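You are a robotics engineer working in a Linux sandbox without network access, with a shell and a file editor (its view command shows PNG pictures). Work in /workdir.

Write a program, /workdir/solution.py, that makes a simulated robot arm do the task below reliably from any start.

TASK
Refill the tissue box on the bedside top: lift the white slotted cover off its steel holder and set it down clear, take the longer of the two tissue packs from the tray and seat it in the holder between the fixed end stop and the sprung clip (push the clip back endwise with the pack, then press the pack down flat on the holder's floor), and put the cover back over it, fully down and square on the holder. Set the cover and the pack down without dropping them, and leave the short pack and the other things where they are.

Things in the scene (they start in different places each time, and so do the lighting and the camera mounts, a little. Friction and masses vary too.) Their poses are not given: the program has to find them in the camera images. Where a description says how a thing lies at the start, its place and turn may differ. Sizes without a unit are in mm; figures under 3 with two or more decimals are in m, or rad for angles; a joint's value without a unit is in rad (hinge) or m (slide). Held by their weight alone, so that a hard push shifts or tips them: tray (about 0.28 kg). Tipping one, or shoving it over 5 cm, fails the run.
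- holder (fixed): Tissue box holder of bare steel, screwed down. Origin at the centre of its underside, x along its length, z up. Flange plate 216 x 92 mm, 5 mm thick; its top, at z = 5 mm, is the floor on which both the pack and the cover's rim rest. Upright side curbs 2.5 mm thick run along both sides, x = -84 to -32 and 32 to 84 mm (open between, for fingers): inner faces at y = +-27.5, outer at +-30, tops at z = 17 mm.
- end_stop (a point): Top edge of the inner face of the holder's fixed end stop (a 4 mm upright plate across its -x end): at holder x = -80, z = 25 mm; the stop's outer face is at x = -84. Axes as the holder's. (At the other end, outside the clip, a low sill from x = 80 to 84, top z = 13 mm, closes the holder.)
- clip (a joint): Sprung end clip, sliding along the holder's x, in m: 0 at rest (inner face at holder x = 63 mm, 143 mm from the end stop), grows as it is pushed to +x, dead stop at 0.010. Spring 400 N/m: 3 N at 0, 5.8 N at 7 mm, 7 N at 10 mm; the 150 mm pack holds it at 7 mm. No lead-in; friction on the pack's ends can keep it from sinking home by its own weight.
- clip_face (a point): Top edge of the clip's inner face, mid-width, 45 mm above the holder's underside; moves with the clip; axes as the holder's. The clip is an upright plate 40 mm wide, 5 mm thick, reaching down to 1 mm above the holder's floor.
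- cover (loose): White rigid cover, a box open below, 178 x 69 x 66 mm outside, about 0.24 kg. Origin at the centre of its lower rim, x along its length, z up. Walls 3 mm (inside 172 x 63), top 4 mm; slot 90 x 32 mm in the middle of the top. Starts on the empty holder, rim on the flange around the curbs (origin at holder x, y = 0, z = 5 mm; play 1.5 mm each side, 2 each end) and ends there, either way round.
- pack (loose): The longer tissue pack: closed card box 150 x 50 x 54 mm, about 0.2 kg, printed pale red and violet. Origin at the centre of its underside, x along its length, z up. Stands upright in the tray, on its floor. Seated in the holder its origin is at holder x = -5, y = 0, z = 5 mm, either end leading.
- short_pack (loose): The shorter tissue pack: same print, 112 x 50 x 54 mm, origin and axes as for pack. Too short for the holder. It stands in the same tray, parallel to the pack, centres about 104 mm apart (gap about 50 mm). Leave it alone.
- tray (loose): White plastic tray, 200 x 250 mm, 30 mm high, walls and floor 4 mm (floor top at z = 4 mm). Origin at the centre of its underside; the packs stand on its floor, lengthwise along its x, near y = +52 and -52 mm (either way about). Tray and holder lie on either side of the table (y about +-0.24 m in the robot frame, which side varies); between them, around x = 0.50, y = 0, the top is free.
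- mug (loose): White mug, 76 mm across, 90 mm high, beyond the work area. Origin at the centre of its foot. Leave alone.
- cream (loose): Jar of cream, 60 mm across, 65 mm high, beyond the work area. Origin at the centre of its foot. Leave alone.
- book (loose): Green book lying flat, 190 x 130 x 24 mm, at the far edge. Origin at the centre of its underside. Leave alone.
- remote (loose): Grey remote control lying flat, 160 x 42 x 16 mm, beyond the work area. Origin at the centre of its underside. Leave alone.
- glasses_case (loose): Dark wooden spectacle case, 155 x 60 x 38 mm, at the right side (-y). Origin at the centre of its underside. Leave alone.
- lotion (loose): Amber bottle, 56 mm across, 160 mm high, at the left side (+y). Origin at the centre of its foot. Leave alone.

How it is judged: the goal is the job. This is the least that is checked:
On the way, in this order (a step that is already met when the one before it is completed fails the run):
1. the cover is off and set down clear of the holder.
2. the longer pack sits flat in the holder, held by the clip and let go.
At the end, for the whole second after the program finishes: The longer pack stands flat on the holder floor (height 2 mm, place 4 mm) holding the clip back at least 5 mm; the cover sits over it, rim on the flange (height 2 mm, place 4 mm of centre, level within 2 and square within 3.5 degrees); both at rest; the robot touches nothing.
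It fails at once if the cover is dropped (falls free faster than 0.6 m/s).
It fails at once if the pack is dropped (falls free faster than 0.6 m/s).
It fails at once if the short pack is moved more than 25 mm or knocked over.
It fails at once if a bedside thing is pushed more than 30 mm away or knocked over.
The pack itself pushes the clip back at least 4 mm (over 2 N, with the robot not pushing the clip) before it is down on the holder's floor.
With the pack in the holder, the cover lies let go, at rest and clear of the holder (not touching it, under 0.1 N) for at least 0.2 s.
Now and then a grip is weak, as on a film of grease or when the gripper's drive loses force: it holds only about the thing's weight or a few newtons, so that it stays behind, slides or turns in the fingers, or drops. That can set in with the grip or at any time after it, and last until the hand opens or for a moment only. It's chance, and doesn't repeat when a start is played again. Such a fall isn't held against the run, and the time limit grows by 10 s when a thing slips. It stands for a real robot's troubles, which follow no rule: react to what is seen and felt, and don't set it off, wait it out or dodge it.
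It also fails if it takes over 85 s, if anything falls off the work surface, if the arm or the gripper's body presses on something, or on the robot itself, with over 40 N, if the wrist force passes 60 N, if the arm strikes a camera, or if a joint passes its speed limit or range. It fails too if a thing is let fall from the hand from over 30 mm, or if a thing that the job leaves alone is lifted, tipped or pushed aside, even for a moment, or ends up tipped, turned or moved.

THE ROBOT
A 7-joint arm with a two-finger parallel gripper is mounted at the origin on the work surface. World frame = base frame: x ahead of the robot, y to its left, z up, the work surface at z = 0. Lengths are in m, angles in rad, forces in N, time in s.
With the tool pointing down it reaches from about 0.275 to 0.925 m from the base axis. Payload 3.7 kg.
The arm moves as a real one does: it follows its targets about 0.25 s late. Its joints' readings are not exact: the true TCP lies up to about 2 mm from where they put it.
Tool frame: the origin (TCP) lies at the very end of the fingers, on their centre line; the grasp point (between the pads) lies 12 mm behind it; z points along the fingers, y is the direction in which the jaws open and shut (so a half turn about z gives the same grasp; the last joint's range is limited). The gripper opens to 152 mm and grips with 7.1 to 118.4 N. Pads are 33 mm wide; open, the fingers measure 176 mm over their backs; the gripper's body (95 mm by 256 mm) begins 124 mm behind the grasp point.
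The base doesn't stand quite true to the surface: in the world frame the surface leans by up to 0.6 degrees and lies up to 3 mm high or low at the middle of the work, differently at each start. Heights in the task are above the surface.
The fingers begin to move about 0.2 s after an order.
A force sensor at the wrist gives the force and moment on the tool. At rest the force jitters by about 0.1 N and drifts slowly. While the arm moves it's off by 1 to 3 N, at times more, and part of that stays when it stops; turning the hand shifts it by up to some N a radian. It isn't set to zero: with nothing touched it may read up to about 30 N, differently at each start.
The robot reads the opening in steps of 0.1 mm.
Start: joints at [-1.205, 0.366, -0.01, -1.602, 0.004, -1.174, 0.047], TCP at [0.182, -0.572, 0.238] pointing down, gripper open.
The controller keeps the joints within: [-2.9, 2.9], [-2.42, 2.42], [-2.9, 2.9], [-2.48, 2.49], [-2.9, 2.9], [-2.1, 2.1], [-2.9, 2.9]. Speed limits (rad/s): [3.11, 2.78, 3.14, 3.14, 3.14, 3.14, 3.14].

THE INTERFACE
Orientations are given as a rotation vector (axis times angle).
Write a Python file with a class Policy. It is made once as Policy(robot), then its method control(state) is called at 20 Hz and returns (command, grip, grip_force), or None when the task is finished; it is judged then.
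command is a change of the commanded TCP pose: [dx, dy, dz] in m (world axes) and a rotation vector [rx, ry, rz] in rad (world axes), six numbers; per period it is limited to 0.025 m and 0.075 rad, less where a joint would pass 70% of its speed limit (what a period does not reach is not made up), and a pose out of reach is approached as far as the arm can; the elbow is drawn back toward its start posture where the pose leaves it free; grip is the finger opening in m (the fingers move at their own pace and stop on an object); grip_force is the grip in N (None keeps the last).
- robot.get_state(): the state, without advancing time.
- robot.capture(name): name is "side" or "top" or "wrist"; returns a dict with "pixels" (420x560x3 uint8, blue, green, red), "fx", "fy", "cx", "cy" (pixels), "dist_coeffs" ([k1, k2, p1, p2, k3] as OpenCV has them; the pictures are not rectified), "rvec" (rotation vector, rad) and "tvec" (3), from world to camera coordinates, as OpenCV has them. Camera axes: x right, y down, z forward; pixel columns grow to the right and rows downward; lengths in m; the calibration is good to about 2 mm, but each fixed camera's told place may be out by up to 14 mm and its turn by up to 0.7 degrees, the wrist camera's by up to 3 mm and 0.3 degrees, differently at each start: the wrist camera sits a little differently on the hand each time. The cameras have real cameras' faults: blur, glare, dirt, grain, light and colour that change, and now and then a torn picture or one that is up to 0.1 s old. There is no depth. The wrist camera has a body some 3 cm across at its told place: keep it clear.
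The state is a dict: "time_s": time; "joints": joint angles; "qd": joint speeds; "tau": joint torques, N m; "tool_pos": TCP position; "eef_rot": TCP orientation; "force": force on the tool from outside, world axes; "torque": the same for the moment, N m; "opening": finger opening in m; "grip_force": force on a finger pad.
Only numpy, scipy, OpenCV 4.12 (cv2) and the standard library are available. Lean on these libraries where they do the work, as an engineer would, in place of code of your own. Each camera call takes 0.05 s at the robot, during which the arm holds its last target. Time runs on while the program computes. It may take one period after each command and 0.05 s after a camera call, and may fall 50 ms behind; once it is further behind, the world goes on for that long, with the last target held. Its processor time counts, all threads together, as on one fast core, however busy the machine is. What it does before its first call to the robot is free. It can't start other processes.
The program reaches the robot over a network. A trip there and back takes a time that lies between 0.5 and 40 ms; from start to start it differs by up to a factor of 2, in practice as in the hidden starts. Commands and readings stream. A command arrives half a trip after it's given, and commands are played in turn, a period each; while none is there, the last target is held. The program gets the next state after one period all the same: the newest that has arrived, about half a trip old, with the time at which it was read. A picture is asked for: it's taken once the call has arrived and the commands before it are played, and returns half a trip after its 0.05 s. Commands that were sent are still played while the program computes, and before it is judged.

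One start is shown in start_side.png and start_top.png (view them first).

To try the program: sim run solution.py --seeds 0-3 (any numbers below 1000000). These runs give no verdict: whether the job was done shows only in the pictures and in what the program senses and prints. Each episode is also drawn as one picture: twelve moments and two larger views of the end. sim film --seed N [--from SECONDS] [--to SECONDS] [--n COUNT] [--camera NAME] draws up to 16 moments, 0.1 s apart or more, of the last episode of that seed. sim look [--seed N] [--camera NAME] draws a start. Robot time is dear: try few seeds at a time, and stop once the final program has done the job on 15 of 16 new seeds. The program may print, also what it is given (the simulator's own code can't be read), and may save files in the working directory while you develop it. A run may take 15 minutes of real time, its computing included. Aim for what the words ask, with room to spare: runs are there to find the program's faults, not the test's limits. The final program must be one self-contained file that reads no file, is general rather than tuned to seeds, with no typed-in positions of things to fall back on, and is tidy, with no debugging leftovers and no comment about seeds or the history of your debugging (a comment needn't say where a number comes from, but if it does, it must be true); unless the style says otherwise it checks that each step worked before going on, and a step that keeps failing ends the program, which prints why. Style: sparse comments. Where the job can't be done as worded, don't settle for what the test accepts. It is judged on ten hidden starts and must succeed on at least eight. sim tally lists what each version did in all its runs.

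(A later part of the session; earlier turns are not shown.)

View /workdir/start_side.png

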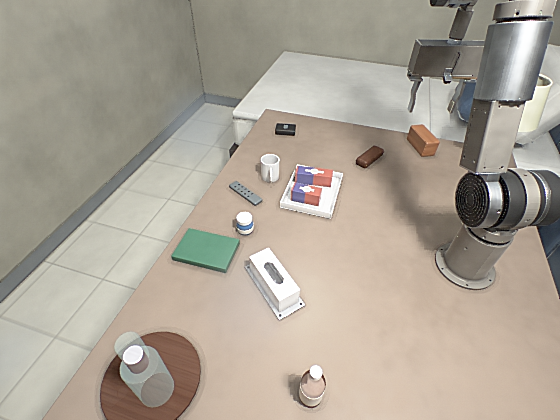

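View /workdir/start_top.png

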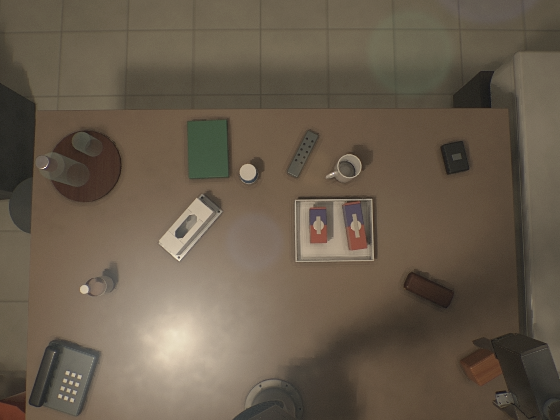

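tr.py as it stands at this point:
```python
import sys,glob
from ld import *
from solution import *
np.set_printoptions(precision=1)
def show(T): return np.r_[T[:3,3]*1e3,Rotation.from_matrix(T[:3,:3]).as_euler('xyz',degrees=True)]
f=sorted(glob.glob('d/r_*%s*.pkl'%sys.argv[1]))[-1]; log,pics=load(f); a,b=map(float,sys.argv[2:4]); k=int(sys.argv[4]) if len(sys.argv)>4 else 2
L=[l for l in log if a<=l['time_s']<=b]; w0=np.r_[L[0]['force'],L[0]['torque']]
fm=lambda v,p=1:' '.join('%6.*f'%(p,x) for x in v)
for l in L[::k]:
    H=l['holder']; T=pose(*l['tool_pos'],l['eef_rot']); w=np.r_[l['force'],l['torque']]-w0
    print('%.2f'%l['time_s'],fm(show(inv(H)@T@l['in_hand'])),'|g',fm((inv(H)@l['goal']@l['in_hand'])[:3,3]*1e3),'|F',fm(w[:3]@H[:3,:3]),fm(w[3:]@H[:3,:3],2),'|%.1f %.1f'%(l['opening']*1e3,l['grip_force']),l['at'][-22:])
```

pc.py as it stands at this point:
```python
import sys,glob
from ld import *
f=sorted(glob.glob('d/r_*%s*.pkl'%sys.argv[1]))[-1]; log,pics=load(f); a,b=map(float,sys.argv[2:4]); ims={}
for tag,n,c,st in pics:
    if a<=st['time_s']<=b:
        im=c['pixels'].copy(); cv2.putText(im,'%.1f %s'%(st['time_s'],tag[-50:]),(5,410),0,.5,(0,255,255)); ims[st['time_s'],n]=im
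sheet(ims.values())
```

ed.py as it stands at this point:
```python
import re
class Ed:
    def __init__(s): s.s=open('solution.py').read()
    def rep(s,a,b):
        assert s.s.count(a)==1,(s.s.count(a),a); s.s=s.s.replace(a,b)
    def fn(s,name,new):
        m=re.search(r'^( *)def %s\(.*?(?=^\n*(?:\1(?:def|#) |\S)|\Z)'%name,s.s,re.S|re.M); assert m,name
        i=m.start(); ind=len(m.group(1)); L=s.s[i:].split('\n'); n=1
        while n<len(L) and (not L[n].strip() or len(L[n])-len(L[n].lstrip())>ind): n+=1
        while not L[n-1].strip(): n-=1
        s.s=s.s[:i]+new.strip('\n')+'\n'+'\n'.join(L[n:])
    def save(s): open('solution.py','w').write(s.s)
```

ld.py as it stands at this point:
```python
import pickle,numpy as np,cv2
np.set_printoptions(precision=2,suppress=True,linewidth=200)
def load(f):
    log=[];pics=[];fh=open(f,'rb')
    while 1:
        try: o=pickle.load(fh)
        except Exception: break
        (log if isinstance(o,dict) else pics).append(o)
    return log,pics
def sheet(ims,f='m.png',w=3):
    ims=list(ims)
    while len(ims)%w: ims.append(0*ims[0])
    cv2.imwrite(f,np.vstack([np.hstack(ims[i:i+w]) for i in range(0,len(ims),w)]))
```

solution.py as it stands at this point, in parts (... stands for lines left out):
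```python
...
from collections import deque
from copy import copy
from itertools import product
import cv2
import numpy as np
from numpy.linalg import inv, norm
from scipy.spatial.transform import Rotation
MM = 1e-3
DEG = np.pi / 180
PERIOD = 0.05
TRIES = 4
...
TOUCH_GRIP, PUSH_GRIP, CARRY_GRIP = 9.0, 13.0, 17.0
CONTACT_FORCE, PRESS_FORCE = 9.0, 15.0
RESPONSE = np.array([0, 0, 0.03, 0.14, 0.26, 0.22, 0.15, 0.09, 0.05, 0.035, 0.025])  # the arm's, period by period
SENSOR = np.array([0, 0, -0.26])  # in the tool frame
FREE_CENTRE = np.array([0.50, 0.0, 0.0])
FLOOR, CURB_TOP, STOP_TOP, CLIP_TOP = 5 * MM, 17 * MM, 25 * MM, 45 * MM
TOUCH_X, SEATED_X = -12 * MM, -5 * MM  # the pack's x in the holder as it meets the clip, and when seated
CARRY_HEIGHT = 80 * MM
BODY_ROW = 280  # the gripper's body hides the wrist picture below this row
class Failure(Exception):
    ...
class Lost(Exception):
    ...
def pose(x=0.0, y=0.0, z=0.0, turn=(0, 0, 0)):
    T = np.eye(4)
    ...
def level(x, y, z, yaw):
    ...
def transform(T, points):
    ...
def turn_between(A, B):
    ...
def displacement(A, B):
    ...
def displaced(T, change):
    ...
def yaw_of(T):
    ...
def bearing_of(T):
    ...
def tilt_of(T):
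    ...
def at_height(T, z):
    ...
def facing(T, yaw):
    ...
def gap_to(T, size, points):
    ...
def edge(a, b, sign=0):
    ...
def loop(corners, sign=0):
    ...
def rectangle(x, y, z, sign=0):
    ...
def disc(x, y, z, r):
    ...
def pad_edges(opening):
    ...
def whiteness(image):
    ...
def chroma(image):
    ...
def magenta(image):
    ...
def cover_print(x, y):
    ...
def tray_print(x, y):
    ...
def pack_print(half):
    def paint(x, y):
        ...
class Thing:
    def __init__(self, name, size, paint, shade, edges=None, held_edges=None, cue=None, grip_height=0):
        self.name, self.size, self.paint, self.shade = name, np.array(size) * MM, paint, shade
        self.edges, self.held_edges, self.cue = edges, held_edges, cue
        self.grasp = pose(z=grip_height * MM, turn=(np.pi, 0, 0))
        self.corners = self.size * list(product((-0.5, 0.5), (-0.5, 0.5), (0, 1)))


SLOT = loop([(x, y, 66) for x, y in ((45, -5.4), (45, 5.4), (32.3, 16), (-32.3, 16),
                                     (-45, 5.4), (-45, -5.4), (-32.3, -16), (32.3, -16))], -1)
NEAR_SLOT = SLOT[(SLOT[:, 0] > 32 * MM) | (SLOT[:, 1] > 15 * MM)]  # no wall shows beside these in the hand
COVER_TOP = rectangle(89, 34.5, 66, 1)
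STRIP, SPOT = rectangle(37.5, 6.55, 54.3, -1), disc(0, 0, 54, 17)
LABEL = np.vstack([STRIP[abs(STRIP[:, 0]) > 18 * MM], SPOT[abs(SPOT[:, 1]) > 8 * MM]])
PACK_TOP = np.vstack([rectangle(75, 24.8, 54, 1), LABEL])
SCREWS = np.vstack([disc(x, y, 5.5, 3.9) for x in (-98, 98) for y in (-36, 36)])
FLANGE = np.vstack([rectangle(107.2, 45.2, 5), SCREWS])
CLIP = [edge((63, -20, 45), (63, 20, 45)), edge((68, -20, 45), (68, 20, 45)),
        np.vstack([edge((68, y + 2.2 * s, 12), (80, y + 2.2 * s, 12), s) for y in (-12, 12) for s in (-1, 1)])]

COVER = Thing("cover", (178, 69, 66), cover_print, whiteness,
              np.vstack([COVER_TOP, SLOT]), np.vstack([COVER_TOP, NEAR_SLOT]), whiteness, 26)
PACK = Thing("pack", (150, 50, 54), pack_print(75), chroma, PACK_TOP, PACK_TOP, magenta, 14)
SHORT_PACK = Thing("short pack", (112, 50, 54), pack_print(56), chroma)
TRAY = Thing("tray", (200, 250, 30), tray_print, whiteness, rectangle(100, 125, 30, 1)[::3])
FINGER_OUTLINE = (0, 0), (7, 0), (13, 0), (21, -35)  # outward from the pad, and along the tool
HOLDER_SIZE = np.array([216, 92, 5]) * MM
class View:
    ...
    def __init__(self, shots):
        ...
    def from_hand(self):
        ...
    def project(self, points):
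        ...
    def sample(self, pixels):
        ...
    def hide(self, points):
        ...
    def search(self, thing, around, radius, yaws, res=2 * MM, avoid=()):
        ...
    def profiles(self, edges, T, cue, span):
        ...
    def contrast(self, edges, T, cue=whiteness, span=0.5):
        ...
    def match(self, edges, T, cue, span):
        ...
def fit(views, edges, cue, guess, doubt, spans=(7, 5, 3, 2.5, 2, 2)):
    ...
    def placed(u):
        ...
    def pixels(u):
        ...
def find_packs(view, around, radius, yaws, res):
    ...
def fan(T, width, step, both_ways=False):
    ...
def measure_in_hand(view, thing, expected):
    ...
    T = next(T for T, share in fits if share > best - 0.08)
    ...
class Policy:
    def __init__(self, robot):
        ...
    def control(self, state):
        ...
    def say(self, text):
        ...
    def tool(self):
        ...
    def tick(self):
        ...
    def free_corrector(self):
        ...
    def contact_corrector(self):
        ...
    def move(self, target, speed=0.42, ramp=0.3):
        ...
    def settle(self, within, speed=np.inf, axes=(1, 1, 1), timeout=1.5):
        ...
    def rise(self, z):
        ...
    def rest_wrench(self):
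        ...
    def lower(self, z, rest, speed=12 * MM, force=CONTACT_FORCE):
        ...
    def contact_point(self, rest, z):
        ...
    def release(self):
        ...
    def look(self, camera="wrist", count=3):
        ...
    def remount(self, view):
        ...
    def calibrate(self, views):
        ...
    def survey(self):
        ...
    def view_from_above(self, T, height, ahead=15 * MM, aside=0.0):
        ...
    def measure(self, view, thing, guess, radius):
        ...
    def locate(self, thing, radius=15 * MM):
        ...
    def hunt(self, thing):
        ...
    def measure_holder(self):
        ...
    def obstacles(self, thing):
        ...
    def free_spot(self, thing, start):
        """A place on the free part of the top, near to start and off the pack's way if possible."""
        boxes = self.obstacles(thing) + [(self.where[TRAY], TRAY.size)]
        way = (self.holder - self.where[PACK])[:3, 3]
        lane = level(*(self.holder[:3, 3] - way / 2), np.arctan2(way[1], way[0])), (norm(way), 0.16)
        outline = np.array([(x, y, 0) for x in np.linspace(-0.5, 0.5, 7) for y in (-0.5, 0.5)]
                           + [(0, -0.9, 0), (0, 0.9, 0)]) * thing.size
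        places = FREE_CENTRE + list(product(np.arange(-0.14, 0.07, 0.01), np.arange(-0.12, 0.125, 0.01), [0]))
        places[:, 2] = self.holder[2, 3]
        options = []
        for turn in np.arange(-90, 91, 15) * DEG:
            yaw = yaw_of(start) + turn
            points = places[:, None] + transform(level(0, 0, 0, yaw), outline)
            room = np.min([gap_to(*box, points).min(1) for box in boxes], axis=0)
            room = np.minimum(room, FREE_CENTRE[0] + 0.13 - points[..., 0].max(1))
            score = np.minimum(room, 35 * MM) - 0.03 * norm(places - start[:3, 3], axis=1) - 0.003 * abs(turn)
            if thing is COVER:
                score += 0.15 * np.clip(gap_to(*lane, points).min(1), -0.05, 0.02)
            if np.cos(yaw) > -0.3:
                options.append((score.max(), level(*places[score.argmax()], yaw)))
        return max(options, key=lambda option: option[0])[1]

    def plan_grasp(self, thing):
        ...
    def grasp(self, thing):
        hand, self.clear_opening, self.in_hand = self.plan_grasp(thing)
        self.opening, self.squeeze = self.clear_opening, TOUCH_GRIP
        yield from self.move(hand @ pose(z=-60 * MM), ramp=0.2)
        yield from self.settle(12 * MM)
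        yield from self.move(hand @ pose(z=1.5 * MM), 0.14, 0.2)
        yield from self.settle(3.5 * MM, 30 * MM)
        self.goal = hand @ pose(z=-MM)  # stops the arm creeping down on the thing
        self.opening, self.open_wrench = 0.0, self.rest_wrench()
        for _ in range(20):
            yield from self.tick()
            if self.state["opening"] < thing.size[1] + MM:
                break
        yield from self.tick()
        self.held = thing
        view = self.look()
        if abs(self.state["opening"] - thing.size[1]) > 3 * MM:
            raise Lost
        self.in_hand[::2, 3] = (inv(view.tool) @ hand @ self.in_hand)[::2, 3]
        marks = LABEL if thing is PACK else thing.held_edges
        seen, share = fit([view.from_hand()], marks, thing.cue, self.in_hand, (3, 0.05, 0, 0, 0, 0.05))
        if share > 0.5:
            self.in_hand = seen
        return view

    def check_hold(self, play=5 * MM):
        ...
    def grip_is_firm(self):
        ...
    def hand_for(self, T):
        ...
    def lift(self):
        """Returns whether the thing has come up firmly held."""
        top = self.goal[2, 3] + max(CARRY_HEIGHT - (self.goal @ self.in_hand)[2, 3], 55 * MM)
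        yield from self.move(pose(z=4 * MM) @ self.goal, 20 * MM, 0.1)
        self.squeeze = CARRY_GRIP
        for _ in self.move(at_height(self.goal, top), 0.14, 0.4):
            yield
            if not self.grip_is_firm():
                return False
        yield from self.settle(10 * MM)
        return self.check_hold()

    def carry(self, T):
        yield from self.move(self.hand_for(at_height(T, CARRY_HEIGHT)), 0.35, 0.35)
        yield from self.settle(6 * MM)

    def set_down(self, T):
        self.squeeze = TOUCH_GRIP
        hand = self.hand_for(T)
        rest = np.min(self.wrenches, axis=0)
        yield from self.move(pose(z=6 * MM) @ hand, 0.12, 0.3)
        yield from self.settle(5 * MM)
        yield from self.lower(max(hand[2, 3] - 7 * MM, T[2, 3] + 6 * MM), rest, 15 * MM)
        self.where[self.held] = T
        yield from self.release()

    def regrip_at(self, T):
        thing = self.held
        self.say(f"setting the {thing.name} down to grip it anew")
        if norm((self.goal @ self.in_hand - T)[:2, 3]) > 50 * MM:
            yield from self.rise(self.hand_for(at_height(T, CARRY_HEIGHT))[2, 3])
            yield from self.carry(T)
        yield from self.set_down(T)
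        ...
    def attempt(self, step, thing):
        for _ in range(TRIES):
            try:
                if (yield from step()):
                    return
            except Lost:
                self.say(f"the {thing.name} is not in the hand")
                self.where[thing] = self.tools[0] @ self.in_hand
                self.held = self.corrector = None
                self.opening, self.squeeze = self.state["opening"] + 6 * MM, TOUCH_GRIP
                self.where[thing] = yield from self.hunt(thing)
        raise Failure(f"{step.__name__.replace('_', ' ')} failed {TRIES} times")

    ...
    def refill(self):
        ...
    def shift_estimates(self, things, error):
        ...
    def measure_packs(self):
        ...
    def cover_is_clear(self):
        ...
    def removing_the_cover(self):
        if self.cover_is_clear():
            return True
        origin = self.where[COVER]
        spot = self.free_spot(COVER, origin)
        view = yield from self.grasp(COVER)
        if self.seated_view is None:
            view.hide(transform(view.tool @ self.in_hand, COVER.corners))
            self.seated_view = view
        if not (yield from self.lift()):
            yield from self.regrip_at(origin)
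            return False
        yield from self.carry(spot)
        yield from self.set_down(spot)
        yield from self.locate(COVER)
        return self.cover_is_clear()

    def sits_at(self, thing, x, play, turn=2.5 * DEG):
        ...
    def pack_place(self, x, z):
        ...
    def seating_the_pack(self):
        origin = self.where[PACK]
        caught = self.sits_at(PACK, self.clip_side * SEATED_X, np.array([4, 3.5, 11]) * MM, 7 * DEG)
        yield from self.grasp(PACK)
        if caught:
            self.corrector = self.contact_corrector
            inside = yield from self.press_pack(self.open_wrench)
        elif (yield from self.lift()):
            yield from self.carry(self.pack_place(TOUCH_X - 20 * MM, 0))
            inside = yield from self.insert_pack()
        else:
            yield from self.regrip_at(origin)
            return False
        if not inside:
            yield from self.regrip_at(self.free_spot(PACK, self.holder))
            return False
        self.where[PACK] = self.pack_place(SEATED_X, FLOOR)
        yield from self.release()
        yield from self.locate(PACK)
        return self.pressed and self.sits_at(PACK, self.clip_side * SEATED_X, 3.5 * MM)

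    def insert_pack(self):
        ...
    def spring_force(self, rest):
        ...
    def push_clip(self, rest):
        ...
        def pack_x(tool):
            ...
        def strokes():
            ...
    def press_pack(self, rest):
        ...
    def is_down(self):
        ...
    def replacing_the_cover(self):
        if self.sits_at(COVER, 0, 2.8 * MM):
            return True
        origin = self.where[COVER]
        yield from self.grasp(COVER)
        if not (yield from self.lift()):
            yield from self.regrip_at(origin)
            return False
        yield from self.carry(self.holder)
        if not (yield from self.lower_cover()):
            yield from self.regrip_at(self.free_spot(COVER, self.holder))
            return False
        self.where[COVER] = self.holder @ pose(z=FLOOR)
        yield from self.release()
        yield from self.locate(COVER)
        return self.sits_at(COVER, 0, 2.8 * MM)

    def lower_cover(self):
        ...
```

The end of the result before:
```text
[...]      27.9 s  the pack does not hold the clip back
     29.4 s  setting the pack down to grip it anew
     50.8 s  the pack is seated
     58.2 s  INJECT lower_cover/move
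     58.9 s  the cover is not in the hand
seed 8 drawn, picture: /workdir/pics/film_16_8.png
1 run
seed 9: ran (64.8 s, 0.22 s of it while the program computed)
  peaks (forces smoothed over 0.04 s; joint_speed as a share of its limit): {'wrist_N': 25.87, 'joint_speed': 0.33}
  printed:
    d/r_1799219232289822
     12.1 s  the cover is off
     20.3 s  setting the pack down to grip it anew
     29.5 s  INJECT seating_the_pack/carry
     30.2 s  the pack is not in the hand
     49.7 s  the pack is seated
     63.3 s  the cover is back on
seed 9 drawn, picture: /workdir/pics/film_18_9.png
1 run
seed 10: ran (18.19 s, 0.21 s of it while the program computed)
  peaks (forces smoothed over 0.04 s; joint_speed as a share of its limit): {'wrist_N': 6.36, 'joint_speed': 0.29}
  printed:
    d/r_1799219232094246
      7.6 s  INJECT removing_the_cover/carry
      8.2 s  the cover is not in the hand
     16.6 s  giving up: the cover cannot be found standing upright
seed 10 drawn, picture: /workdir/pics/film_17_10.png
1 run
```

```bash
cd /workdir; python3 tr.py 950355 58 59 1; python3 tr.py 289822 19.3 22 2; grep -E "^ (3[0-9])" d/r_*289822.txt; python3 pc.py 289822 30 39; cp m.png m2.png
```

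View /workdir/pics/film_17_10.png

View /workdir/m2.png

```text
58.04    0.4   -0.3   76.2   -0.0   -0.1   -0.0 |g   -0.2   -0.0   69.4 |F    0.0    0.0    0.0   0.00   0.00   0.00 |68.9 9.0 cover/lower_cover/move
58.09    0.3   -0.4   76.0   -0.0   -0.1   -0.0 |g   -0.2   -0.0   66.7 |F   -0.1    0.1    0.2   0.01  -0.01  -0.01 |68.9 9.0 cover/lower_cover/move
58.14    0.3   -0.6   75.7   -0.1   -0.1   -0.0 |g   -0.2   -0.0   63.8 |F   -0.6   -0.0    0.3  -0.00  -0.01  -0.02 |68.9 9.0 cover/lower_cover/move
58.19    0.3   -0.8   75.2   -0.1   -0.1    0.0 |g   -0.2   -0.0   60.9 |F   -0.4    0.1    0.3   0.01  -0.01  -0.02 |68.9 9.0 cover/lower_cover/move
58.24    0.3   -1.1   74.3   -0.2   -0.1    0.0 |g   -0.2   -0.0   58.0 |F   -0.0   -0.5    0.5  -0.15   0.01  -0.02 |68.9 9.0 cover/lower_cover/move
58.29    0.3   -0.2   73.2   -0.1   -0.1    0.0 |g   -0.2   -0.0   55.1 |F    0.1   -0.6   -0.4  -0.07  -0.00  -0.02 |68.9 9.0 cover/lower_cover/move
58.34    0.4    1.7   71.8    0.0   -0.1    0.1 |g   -0.1   -0.0   52.2 |F    0.3    0.1    0.0  -0.00  -0.02  -0.02 |68.9 9.0 cover/lower_cover/move
58.39    0.4    3.7   70.2    0.2   -0.1    0.1 |g   -0.1   -0.0   49.3 |F   -0.7    1.0    0.7   0.08  -0.01  -0.02 |68.9 9.0 cover/lower_cover/move
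58.44    0.5    4.5   67.8    0.3   -0.1    0.1 |g   -0.1   -0.0   46.4 |F   -0.9    1.2    2.6   0.05  -0.00  -0.01 |69.3 0.0 cover/lower_cover/move
58.49    0.6    4.0   64.8    0.3   -0.2    0.1 |g   -0.1   -0.0   43.5 |F   -1.1    0.8    2.8   0.01  -0.00  -0.02 |71.0 0.0 cover/lower_cover/move
58.54    0.8    3.0   61.6    0.2   -0.2    0.1 |g   -0.1   -0.0   40.6 |F   -0.6   -0.2    2.4  -0.03  -0.01  -0.02 |71.5 0.0 cover/lower_cover/move
58.59    1.0    2.2   58.4    0.1   -0.2    0.2 |g   -0.1   -0.0   37.7 |F   -0.5   -0.3    2.3  -0.03  -0.00  -0.01 |71.8 0.0 cover/lower_cover/move
58.64    1.1    1.6   55.3    0.1   -0.2    0.2 |g   -0.0   -0.0   35.0 |F   -0.3    0.3    1.9  -0.02  -0.02  -0.02 |71.8 0.0 cover/lower_cover/move
58.69    1.3    1.1   52.2    0.0   -0.2    0.2 |g   -0.0   -0.0   32.9 |F   -0.1    0.3    2.3  -0.02  -0.01  -0.01 |71.9 0.0 cover/lower_cover/move
58.74    1.4    0.9   49.2    0.0   -0.3    0.2 |g   -0.0   -0.0   31.2 |F   -0.2    0.5    2.4  -0.01  -0.00  -0.03 |71.9 0.0 cover/lower_cover/move
58.79    1.5    0.7   46.2    0.0   -0.3    0.3 |g   -0.0   -0.0   30.0 |F    0.7    0.4    2.7  -0.01  -0.01  -0.02 |71.5 0.0 cover/lower_cover/move
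58.84    1.1    0.5   43.3    0.0   -0.2    0.2 |g   -0.0   -0.0   29.2 |F   -0.6    0.3    2.1  -0.01   0.04  -0.02 |65.7 0.0 cover/lower_cover/move
58.89    0.8    0.2   40.5   -0.0   -0.2    0.2 |g   -0.0   -0.0   29.7 |F   -0.3    0.6    2.5  -0.00  -0.02  -0.02 |56.2 0.0 w_from_above/rise/move
19.32 -329.4  228.9    3.1   -0.0   -0.0   70.1 |g -329.7  229.6    6.6 |F    0.0    0.0    0.0   0.00   0.00   0.00 |50.0 9.0 seating_the_pack/lift
19.43 -329.5  228.7    3.7   -0.0    0.1   70.1 |g -329.7  229.6    9.9 |F   -0.1   -0.2   -0.8  -0.01  -0.00  -0.01 |49.9 17.0 seating_the_pack/lift
19.52 -329.5  228.4    4.2   -0.0    0.1   70.1 |g -329.7  229.6   16.5 |F   -0.0   -0.2   -0.8   0.00   0.00  -0.00 |49.9 17.0 seating_the_pack/lift
19.62 -329.7  227.7    4.8   -0.0    0.3   70.1 |g -329.7  229.6   26.4 |F   -0.3   -0.7   -0.8   0.01  -0.01  -0.00 |49.9 17.0 seating_the_pack/lift
19.73 -330.0  227.0    7.7   -0.0    0.4   70.1 |g -329.7  229.6   39.1 |F   -0.4   -0.5   -1.5  -0.02  -0.01   0.00 |49.9 17.0 seating_the_pack/lift
19.82 -329.7  227.6   15.4   -0.0    0.3   70.1 |g -329.7  229.6   52.2 |F   -0.5    0.2   -1.1  -0.01   0.01   0.00 |49.9 17.0 seating_the_pack/lift
19.93 -329.4  228.6   26.6   -0.0    0.1   70.1 |g -329.7  229.6   63.7 |F    0.1   -0.6   -1.3  -0.03   0.00  -0.00 |49.9 17.0 seating_the_pack/lift
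20.02 -329.1  229.4   39.3   -0.0   -0.0   70.1 |g -329.7  229.6   71.9 |F    0.3    0.2   -1.5  -0.03   0.01   0.00 |49.9 17.0 seating_the_pack/lift
20.12 -329.0  229.9   51.7   -0.0   -0.1   70.1 |g -329.7  229.6   76.9 |F   -0.7    0.1   -1.0  -0.02   0.01   0.01 |49.9 17.0 seating_the_pack/lift
20.23 -329.0  230.1   62.3   -0.0   -0.2   70.1 |g -329.7  229.6   78.5 |F    0.1   -0.3   -0.1  -0.01  -0.00   0.01 |49.9 17.0 seating_the_pack/lift
20.32 -329.1  229.7   63.8   -0.0   -0.2   70.1 |g -329.8  229.2   71.7 |F   -0.5   -0.2   -0.4  -0.02  -0.00  -0.00 |49.9 17.0 egrip_at/set_down/move
20.73 -329.4  228.9   72.0   -0.0   -0.0   70.1 |g -329.8  229.2   67.8 |F   -0.4   -0.5   -0.9  -0.02   0.02  -0.00 |50.0 9.0 egrip_at/set_down/move
20.82 -329.4  228.9   72.2   -0.0   -0.0   70.1 |g -329.8  229.1   60.0 |F    0.0   -0.6   -1.1  -0.05   0.00  -0.00 |50.0 9.0 egrip_at/set_down/move
20.93 -329.4  228.7   72.2   -0.0   -0.0   70.1 |g -329.9  229.0   48.8 |F   -0.2   -0.3   -0.6  -0.01   0.00  -0.01 |50.0 9.0 egrip_at/set_down/move
21.02 -328.7  231.1   72.2    0.0   -0.4   70.1 |g -329.9  228.9   37.2 |F    0.4   -0.6    0.5  -0.08   0.03  -0.01 |50.0 9.0 egrip_at/set_down/move
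21.12 -327.5  235.8   67.3    0.1   -0.9   70.1 |g -330.0  228.8   25.5 |F    0.3    0.9    0.9   0.12  -0.07  -0.01 |50.0 9.0 egrip_at/set_down/move
21.23 -328.2  233.8   54.9    0.0   -0.7   70.1 |g -330.0  228.7   15.7 |F   -0.2   -0.6   -1.8  -0.05   0.04  -0.01 |50.0 9.0 egrip_at/set_down/move
21.32 -329.0  231.0   40.9    0.0   -0.3   70.1 |g -330.0  228.6    9.9 |F    0.5   -0.9   -1.9  -0.07   0.03  -0.01 |50.0 9.0 egrip_at/set_down/move
21.43 -329.4  229.4   28.6    0.0   -0.1   70.1 |g -330.0  228.6    8.0 |F   -0.2   -1.4   -1.2  -0.03   0.00  -0.02 |50.0 9.0 egrip_at/set_down/move
21.52 -329.6  228.6   19.2   -0.0   -0.0   70.1 |g -330.0  228.6    8.0 |F   -0.8   -1.0   -2.0  -0.04   0.02  -0.01 |50.0 9.0 rip_at/set_down/settle
21.62 -329.6  228.3   13.5   -0.0   -0.0   70.1 |g -330.0  228.6    8.0 |F   -0.7   -0.6   -1.7  -0.04   0.01  -0.01 |50.0 9.0 rip_at/set_down/settle
21.73 -329.6  228.4   10.9   -0.0   -0.0   70.1 |g -330.0  228.6    6.5 |F   -0.2   -0.4   -1.0  -0.02   0.02   0.00 |50.0 9.0 grip_at/set_down/lower
21.82 -329.5  228.6    9.9   -0.0   -0.1   70.1 |g -330.0  228.6    5.0 |F   -0.1   -0.3   -0.5  -0.04  -0.00   0.01 |50.0 9.0 grip_at/set_down/lower
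21.93 -329.4  228.8    9.0   -0.0   -0.1   70.1 |g -330.0  228.6    3.5 |F   -0.6   -0.2   -0.6  -0.01   0.01   0.00 |50.0 9.0 grip_at/set_down/lower
 30.2 the pack is not in the hand
 33.7   fit <genexpr> [583.61 -83.62  -1.86   0.47  -0.28 -20.96] 1.00
 33.7   fit <genexpr> [584.01 -83.89  -1.97   0.32  -0.87 -21.04] 1.00
 33.7   fit <genexpr> [583.39 -83.89  -1.95   0.1   -0.13 -21.  ] 1.00
 33.7   fit <genexpr> [584.14 -84.12  -1.92   0.14  -1.12 -21.04] 1.00
 33.7   fit <genexpr> [570.11 -80.91  -6.84  -1.81  15.2  -21.43] 0.78
 34.7   fit hunt [583.75 -82.76  -1.63   1.62  -0.11 -20.87] 0.99
 36.9   fit grasp [ -0.68  -0.01  14.4  180.     0.    -0.  ] 1.00
 38.6   fit measure_in_hand [ -0.72  -0.13  14.4  180.     0.    -0.  ] 1.00
 39.9   fit measure_in_hand [ -0.73  -0.06  14.4  180.     0.    -0.  ] 1.00
```

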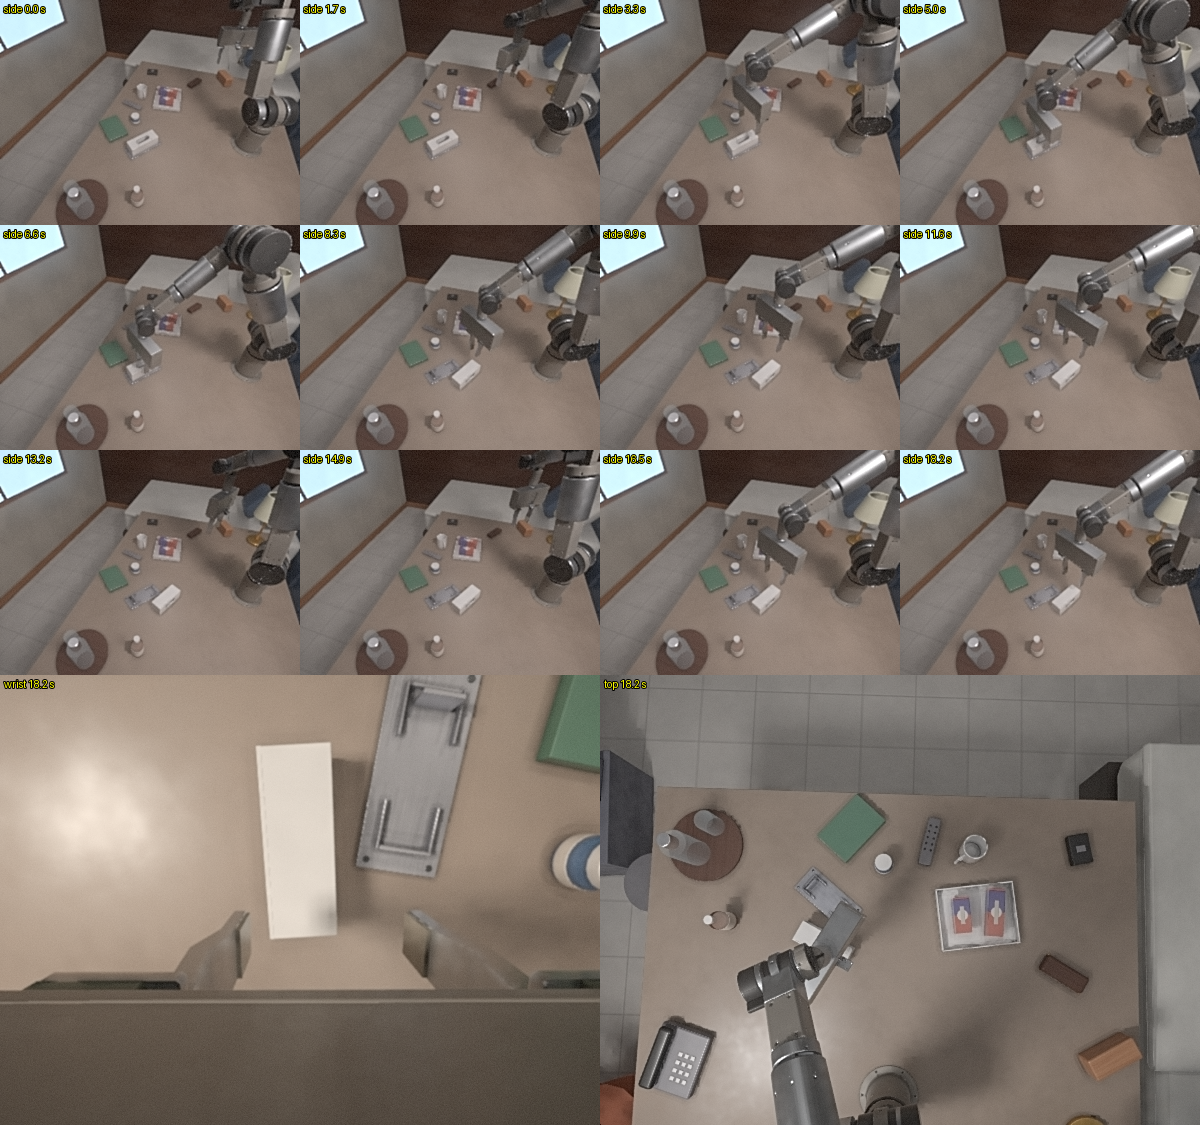

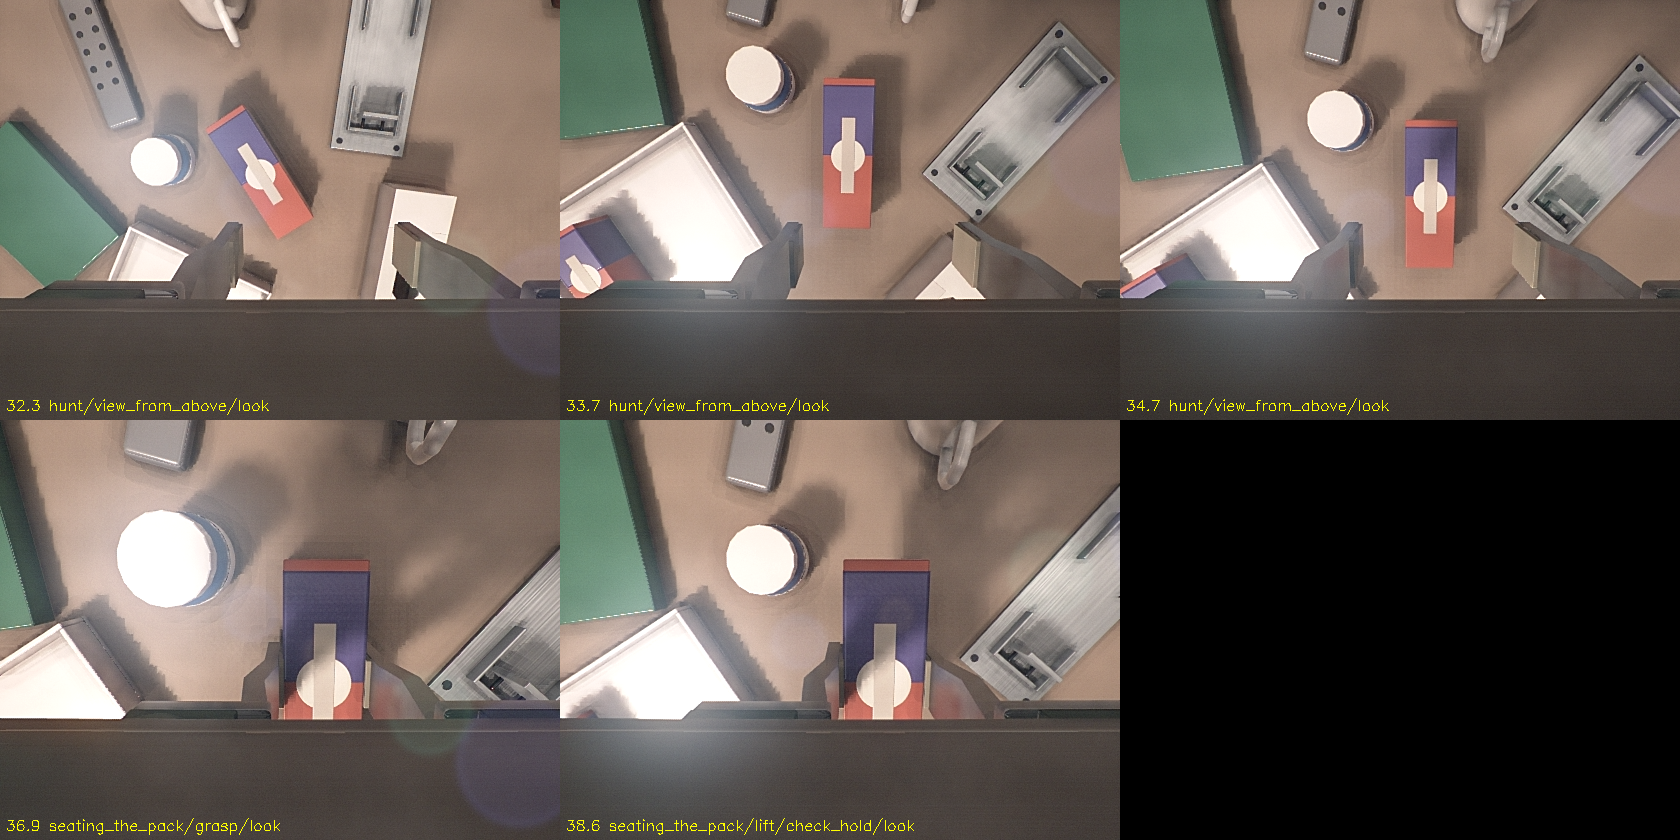

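```bash
cd /workdir; python3 - <<'E'
from ed import *
e=Ed()
e.rep("whiteness, 26)","whiteness, 13)")
e.rep('''                self.opening, self.squeeze = self.state["opening"] + 6 * MM, TOUCH_GRIP
''','''                self.opening, self.squeeze = self.clear_opening, TOUCH_GRIP
                yield from self.move(at_height(self.goal, max(self.goal[2, 3], self.tool[2, 3]) + 15 * MM), ramp=0.05)
''')
e.rep("self.opening, self.open_wrench = 0.0, self.rest_wrench()","self.opening, self.open_wrench = thing.size[1] - 15 * MM, self.rest_wrench()")
e.rep('''        if abs(self.state["opening"] - thing.size[1]) > 3 * MM:''','''        if not -3 * MM < self.state["opening"] - thing.size[1] < 15 * MM:''')
e.rep('''            if not self.grip_is_firm():
                return False
        yield from self.settle(10 * MM)
        return self.check_hold()''','''            if not self.grip_is_firm():
                break
        yield from self.settle(10 * MM)
        return self.check_hold() and self.goal[2, 3] > top - MM''')
e.fn('regrip_at','''
    def put_back(self, origin=None):
        """Set the thing down for a new grip: where it stood, if that was flat, or else on a free spot."""
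        thing = self.held
        self.say(f"setting the {thing.name} down to grip it anew")
        if origin is None or tilt_of(origin) > 2.5 * DEG or origin[2, 3] > self.holder[2, 3] + 13 * MM:
            origin = self.free_spot(thing, self.goal)
            yield from self.rise(self.hand_for(at_height(origin, CARRY_HEIGHT))[2, 3])
            yield from self.carry(origin)
        yield from self.set_down(origin)
''')
e.s=e.s.replace("self.regrip_at(origin)","self.put_back(origin)").replace("self.regrip_at(self.free_spot(PACK, self.holder))","self.put_back()").replace("self.regrip_at(self.free_spot(COVER, self.holder))","self.put_back()")
e.fn('set_down','''
    def set_down(self, T):
        thing, hand = self.held, self.hand_for(T)
        self.squeeze = TOUCH_GRIP
        rest = np.min(self.wrenches, axis=0)
        yield from self.move(pose(z=7 * MM) @ hand, 0.11, 0.45)
        yield from self.settle(5 * MM)
        yield from self.lower(T[2, 3] + 6 * MM, rest, 15 * MM)
        self.where[thing] = T
        yield from self.release()
        yield from self.locate(thing)
''')
e.rep('''        yield from self.set_down(spot)
        yield from self.locate(COVER)
''','''        yield from self.set_down(spot)
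''')
e.rep('''-0.05, 0.02)
''','''-0.05, 0.02)
                score -= 0.04 * abs(transform(inv(self.holder), places)[:, 1])  # carried endwise it is hard to topple
''')
e.save()
E
mkdir -p looks; for s in $(seq 100 123); do f=$(sim look --seed $s --camera top | awk '{print $2}'); cp $f looks/$s.png; done
cat > t7.py <<'E'
from ld import *
from solution import *
import glob
c0=pickle.load(open(sorted(glob.glob('d/probe*'))[0],'rb'))['top'][0]
S=View.search; sc=[]
def s2(self,th,*a,**k):
    o=S(self,th,*a,**k); sc.append(round(o[1],2)); return o
View.search=s2
ims=[]
for f in sorted(glob.glob('looks/*.png')):
    c=dict(c0,pixels=cv2.imread(f)); sc.clear()
    class R_:
        def capture(s,n): return c
    p=Policy(R_()); p.survey(); p.holder=facing(p.where[COVER],bearing_of(p.where[COVER])/2); sp=p.free_spot(COVER,p.holder)
    v=View([c]); im=c['pixels'].copy()
    for th,W in list(p.where.items())+[(COVER,sp)]:
        cv2.polylines(im,[v.project(transform(W,th.corners[[1,3,7,5]])).round().astype(np.int32)],True,(0,255,255) if th is PACK else (0,255,0))
    p.where[COVER]=sp; s3=p.free_spot(PACK,p.holder); cv2.polylines(im,[v.project(transform(s3,PACK.corners[[1,3,7,5]])).round().astype(np.int32)],True,(255,255,0))
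    print(f,sc,p.holder[:2,3],round(yaw_of(p.holder)/DEG),sp[:2,3],round(yaw_of(sp)/DEG),p.cover_is_clear())
    ims.append(im[110:370,70:490])
sheet(ims,w=4)
E
python3 t7.py; sim tally
```

View /workdir/m.png

```text
looks/100.png [0.9, 0.93, 0.88, 0.88, 0.93, 0.43, 0.88] [0.56 0.17] 45 [ 0.38 -0.01] 45 True
looks/101.png [0.91, 0.94, 0.9, 0.9, 0.94, 0.5, 0.83] [ 0.53 -0.22] -82 [ 0.38 -0.1 ] -82 True
looks/102.png [0.85, 0.92, 0.94, 0.94, 0.92, 0.42, 0.89] [0.51 0.2 ] 68 [ 0.36 -0.03] 68 True
looks/103.png [0.87, 0.93, 0.92, 0.92, 0.93, 0.54, 0.86] [ 0.49 -0.15] -53 [0.36 0.06] -68 True
looks/104.png [0.91, 0.93, 0.91, 0.91, 0.93, 0.43, 0.89] [0.46 0.25] 52 [0.36 0.03] 52 True
looks/105.png [0.91, 0.93, 0.91, 0.91, 0.93, 0.41, 0.85] [0.55 0.27] 90 [0.38 0.12] 90 True
looks/106.png [0.94, 0.96, 0.95, 0.95, 0.96, 0.53, 0.86] [ 0.61 -0.33] -90 [ 0.44 -0.12] -90 True
looks/107.png [0.93, 0.93, 0.94, 0.94, 0.93, 0.66, 0.86] [0.53 0.22] -68 [0.36 0.12] -82 True
looks/108.png [0.85, 0.94, 0.91, 0.91, 0.94, 0.52, 0.88] [0.64 0.22] 75 [0.46 0.12] 75 True
looks/109.png [0.87, 0.95, 0.93, 0.93, 0.95, 0.46, 0.65] [ 0.44 -0.3 ] 68 [ 0.52 -0.08] 68 True
looks/110.png [0.85, 0.89, 0.91, 0.91, 0.89, 0.52, 0.86] [ 0.52 -0.14] -90 [ 0.36 -0.11] -90 True
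looks/111.png [0.89, 0.93, 0.94, 0.94, 0.93, 0.48, 0.89] [0.55 0.19] -75 [0.39 0.12] -75 True
looks/112.png [0.86, 0.95, 0.92, 0.92, 0.95, 0.5, 0.88] [0.46 0.27] 38 [0.42 0.09] 38 True
looks/113.png [0.86, 0.92, 0.93, 0.93, 0.92, 0.62, 0.86] [0.56 0.1 ] -75 [0.4  0.12] -75 True
looks/114.png [0.86, 0.92, 0.86, 0.86, 0.92, 0.42, 0.87] [0.48 0.14] -68 [0.36 0.07] -82 True
looks/115.png [0.86, 0.9, 0.87, 0.87, 0.9, 0.55, 0.88] [ 0.58 -0.19] -53 [0.41 0.02] -52 True
looks/116.png [0.88, 0.93, 0.92, 0.92, 0.93, 0.49, 0.66] [0.41 0.34] -38 [0.5  0.12] -38 True
looks/117.png [0.87, 0.92, 0.91, 0.91, 0.92, 0.42, 0.84] [0.48 0.19] 75 [ 0.36 -0.02] 75 True
looks/118.png [0.93, 0.95, 0.91, 0.91, 0.95, 0.34, 0.86] [0.49 0.28] 68 [0.36 0.08] 68 True
looks/119.png [0.87, 0.89, 0.91, 0.91, 0.89, 0.54, 0.9] [0.56 0.15] 52 [ 0.38 -0.08] 68 True
looks/120.png [0.92, 0.91, 0.74, 0.74, 0.91, 0.32, 0.68] [ 0.48 -0.3 ] 52 [ 0.36 -0.12] 68 True
looks/121.png [0.88, 0.92, 0.94, 0.94, 0.92, 0.46, 0.92] [0.46 0.17] 98 [0.36 0.01] 98 True
looks/122.png [0.91, 0.94, 0.88, 0.88, 0.94, 0.51, 0.9] [0.45 0.26] 60 [0.36 0.04] 60 True
looks/123.png [0.92, 0.94, 0.93, 0.93, 0.94, 0.55, 0.88] [ 0.48 -0.32] 52 [ 0.36 -0.12] 68 True
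version 1, probe.py: 2 runs, on seeds 1-2; peak wrist force 0 N, highest fall 0 mm, largest shift of a thing to be left alone 0 mm
version 2, v0.py: 1 runs, on seeds 2; peak wrist force 60 N, highest fall 0 mm, largest shift of a thing to be left alone 0 mm
version 3, v0.py: 1 runs, on seeds 5; peak wrist force 60 N, highest fall 0 mm, largest shift of a thing to be left alone 0 mm
version 4, v0.py: 1 runs, on seeds 3; peak wrist force 23 N, highest fall 0 mm, largest shift of a thing to be left alone 0 mm
version 5, dbg.py: 1 runs, on seeds 3; peak wrist force 27 N, highest fall 0 mm, largest shift of a thing to be left alone 0 mm
version 6, dbg.py: 4 runs, on seeds 1-4; peak wrist force 30 N, highest fall 0 mm, largest shift of a thing to be left alone 0 mm
version 7, dbg.py: 4 runs, on seeds 4-7; peak wrist force 26 N, highest fall 0 mm, largest shift of a thing to be left alone 1 mm
version 8, inj_8.py: 1 runs, on seeds 8; peak wrist force 28 N, highest fall 6 mm, largest shift of a thing to be left alone 0 mm
version 9, inj_10.py: 1 runs, on seeds 10; peak wrist force 6 N, highest fall 30 mm, largest shift of a thing to be left alone 0 mm
version 10, inj_8.py: 1 runs, on seeds 8; peak wrist force 73 N, highest fall 34 mm, largest shift of a thing to be left alone 0 mm
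version 11, inj_9.py: 1 runs, on seeds 9; peak wrist force 26 N, highest fall 50 mm, largest shift of a thing to be left alone 0 mm
The program as it stands hasn't run.
```

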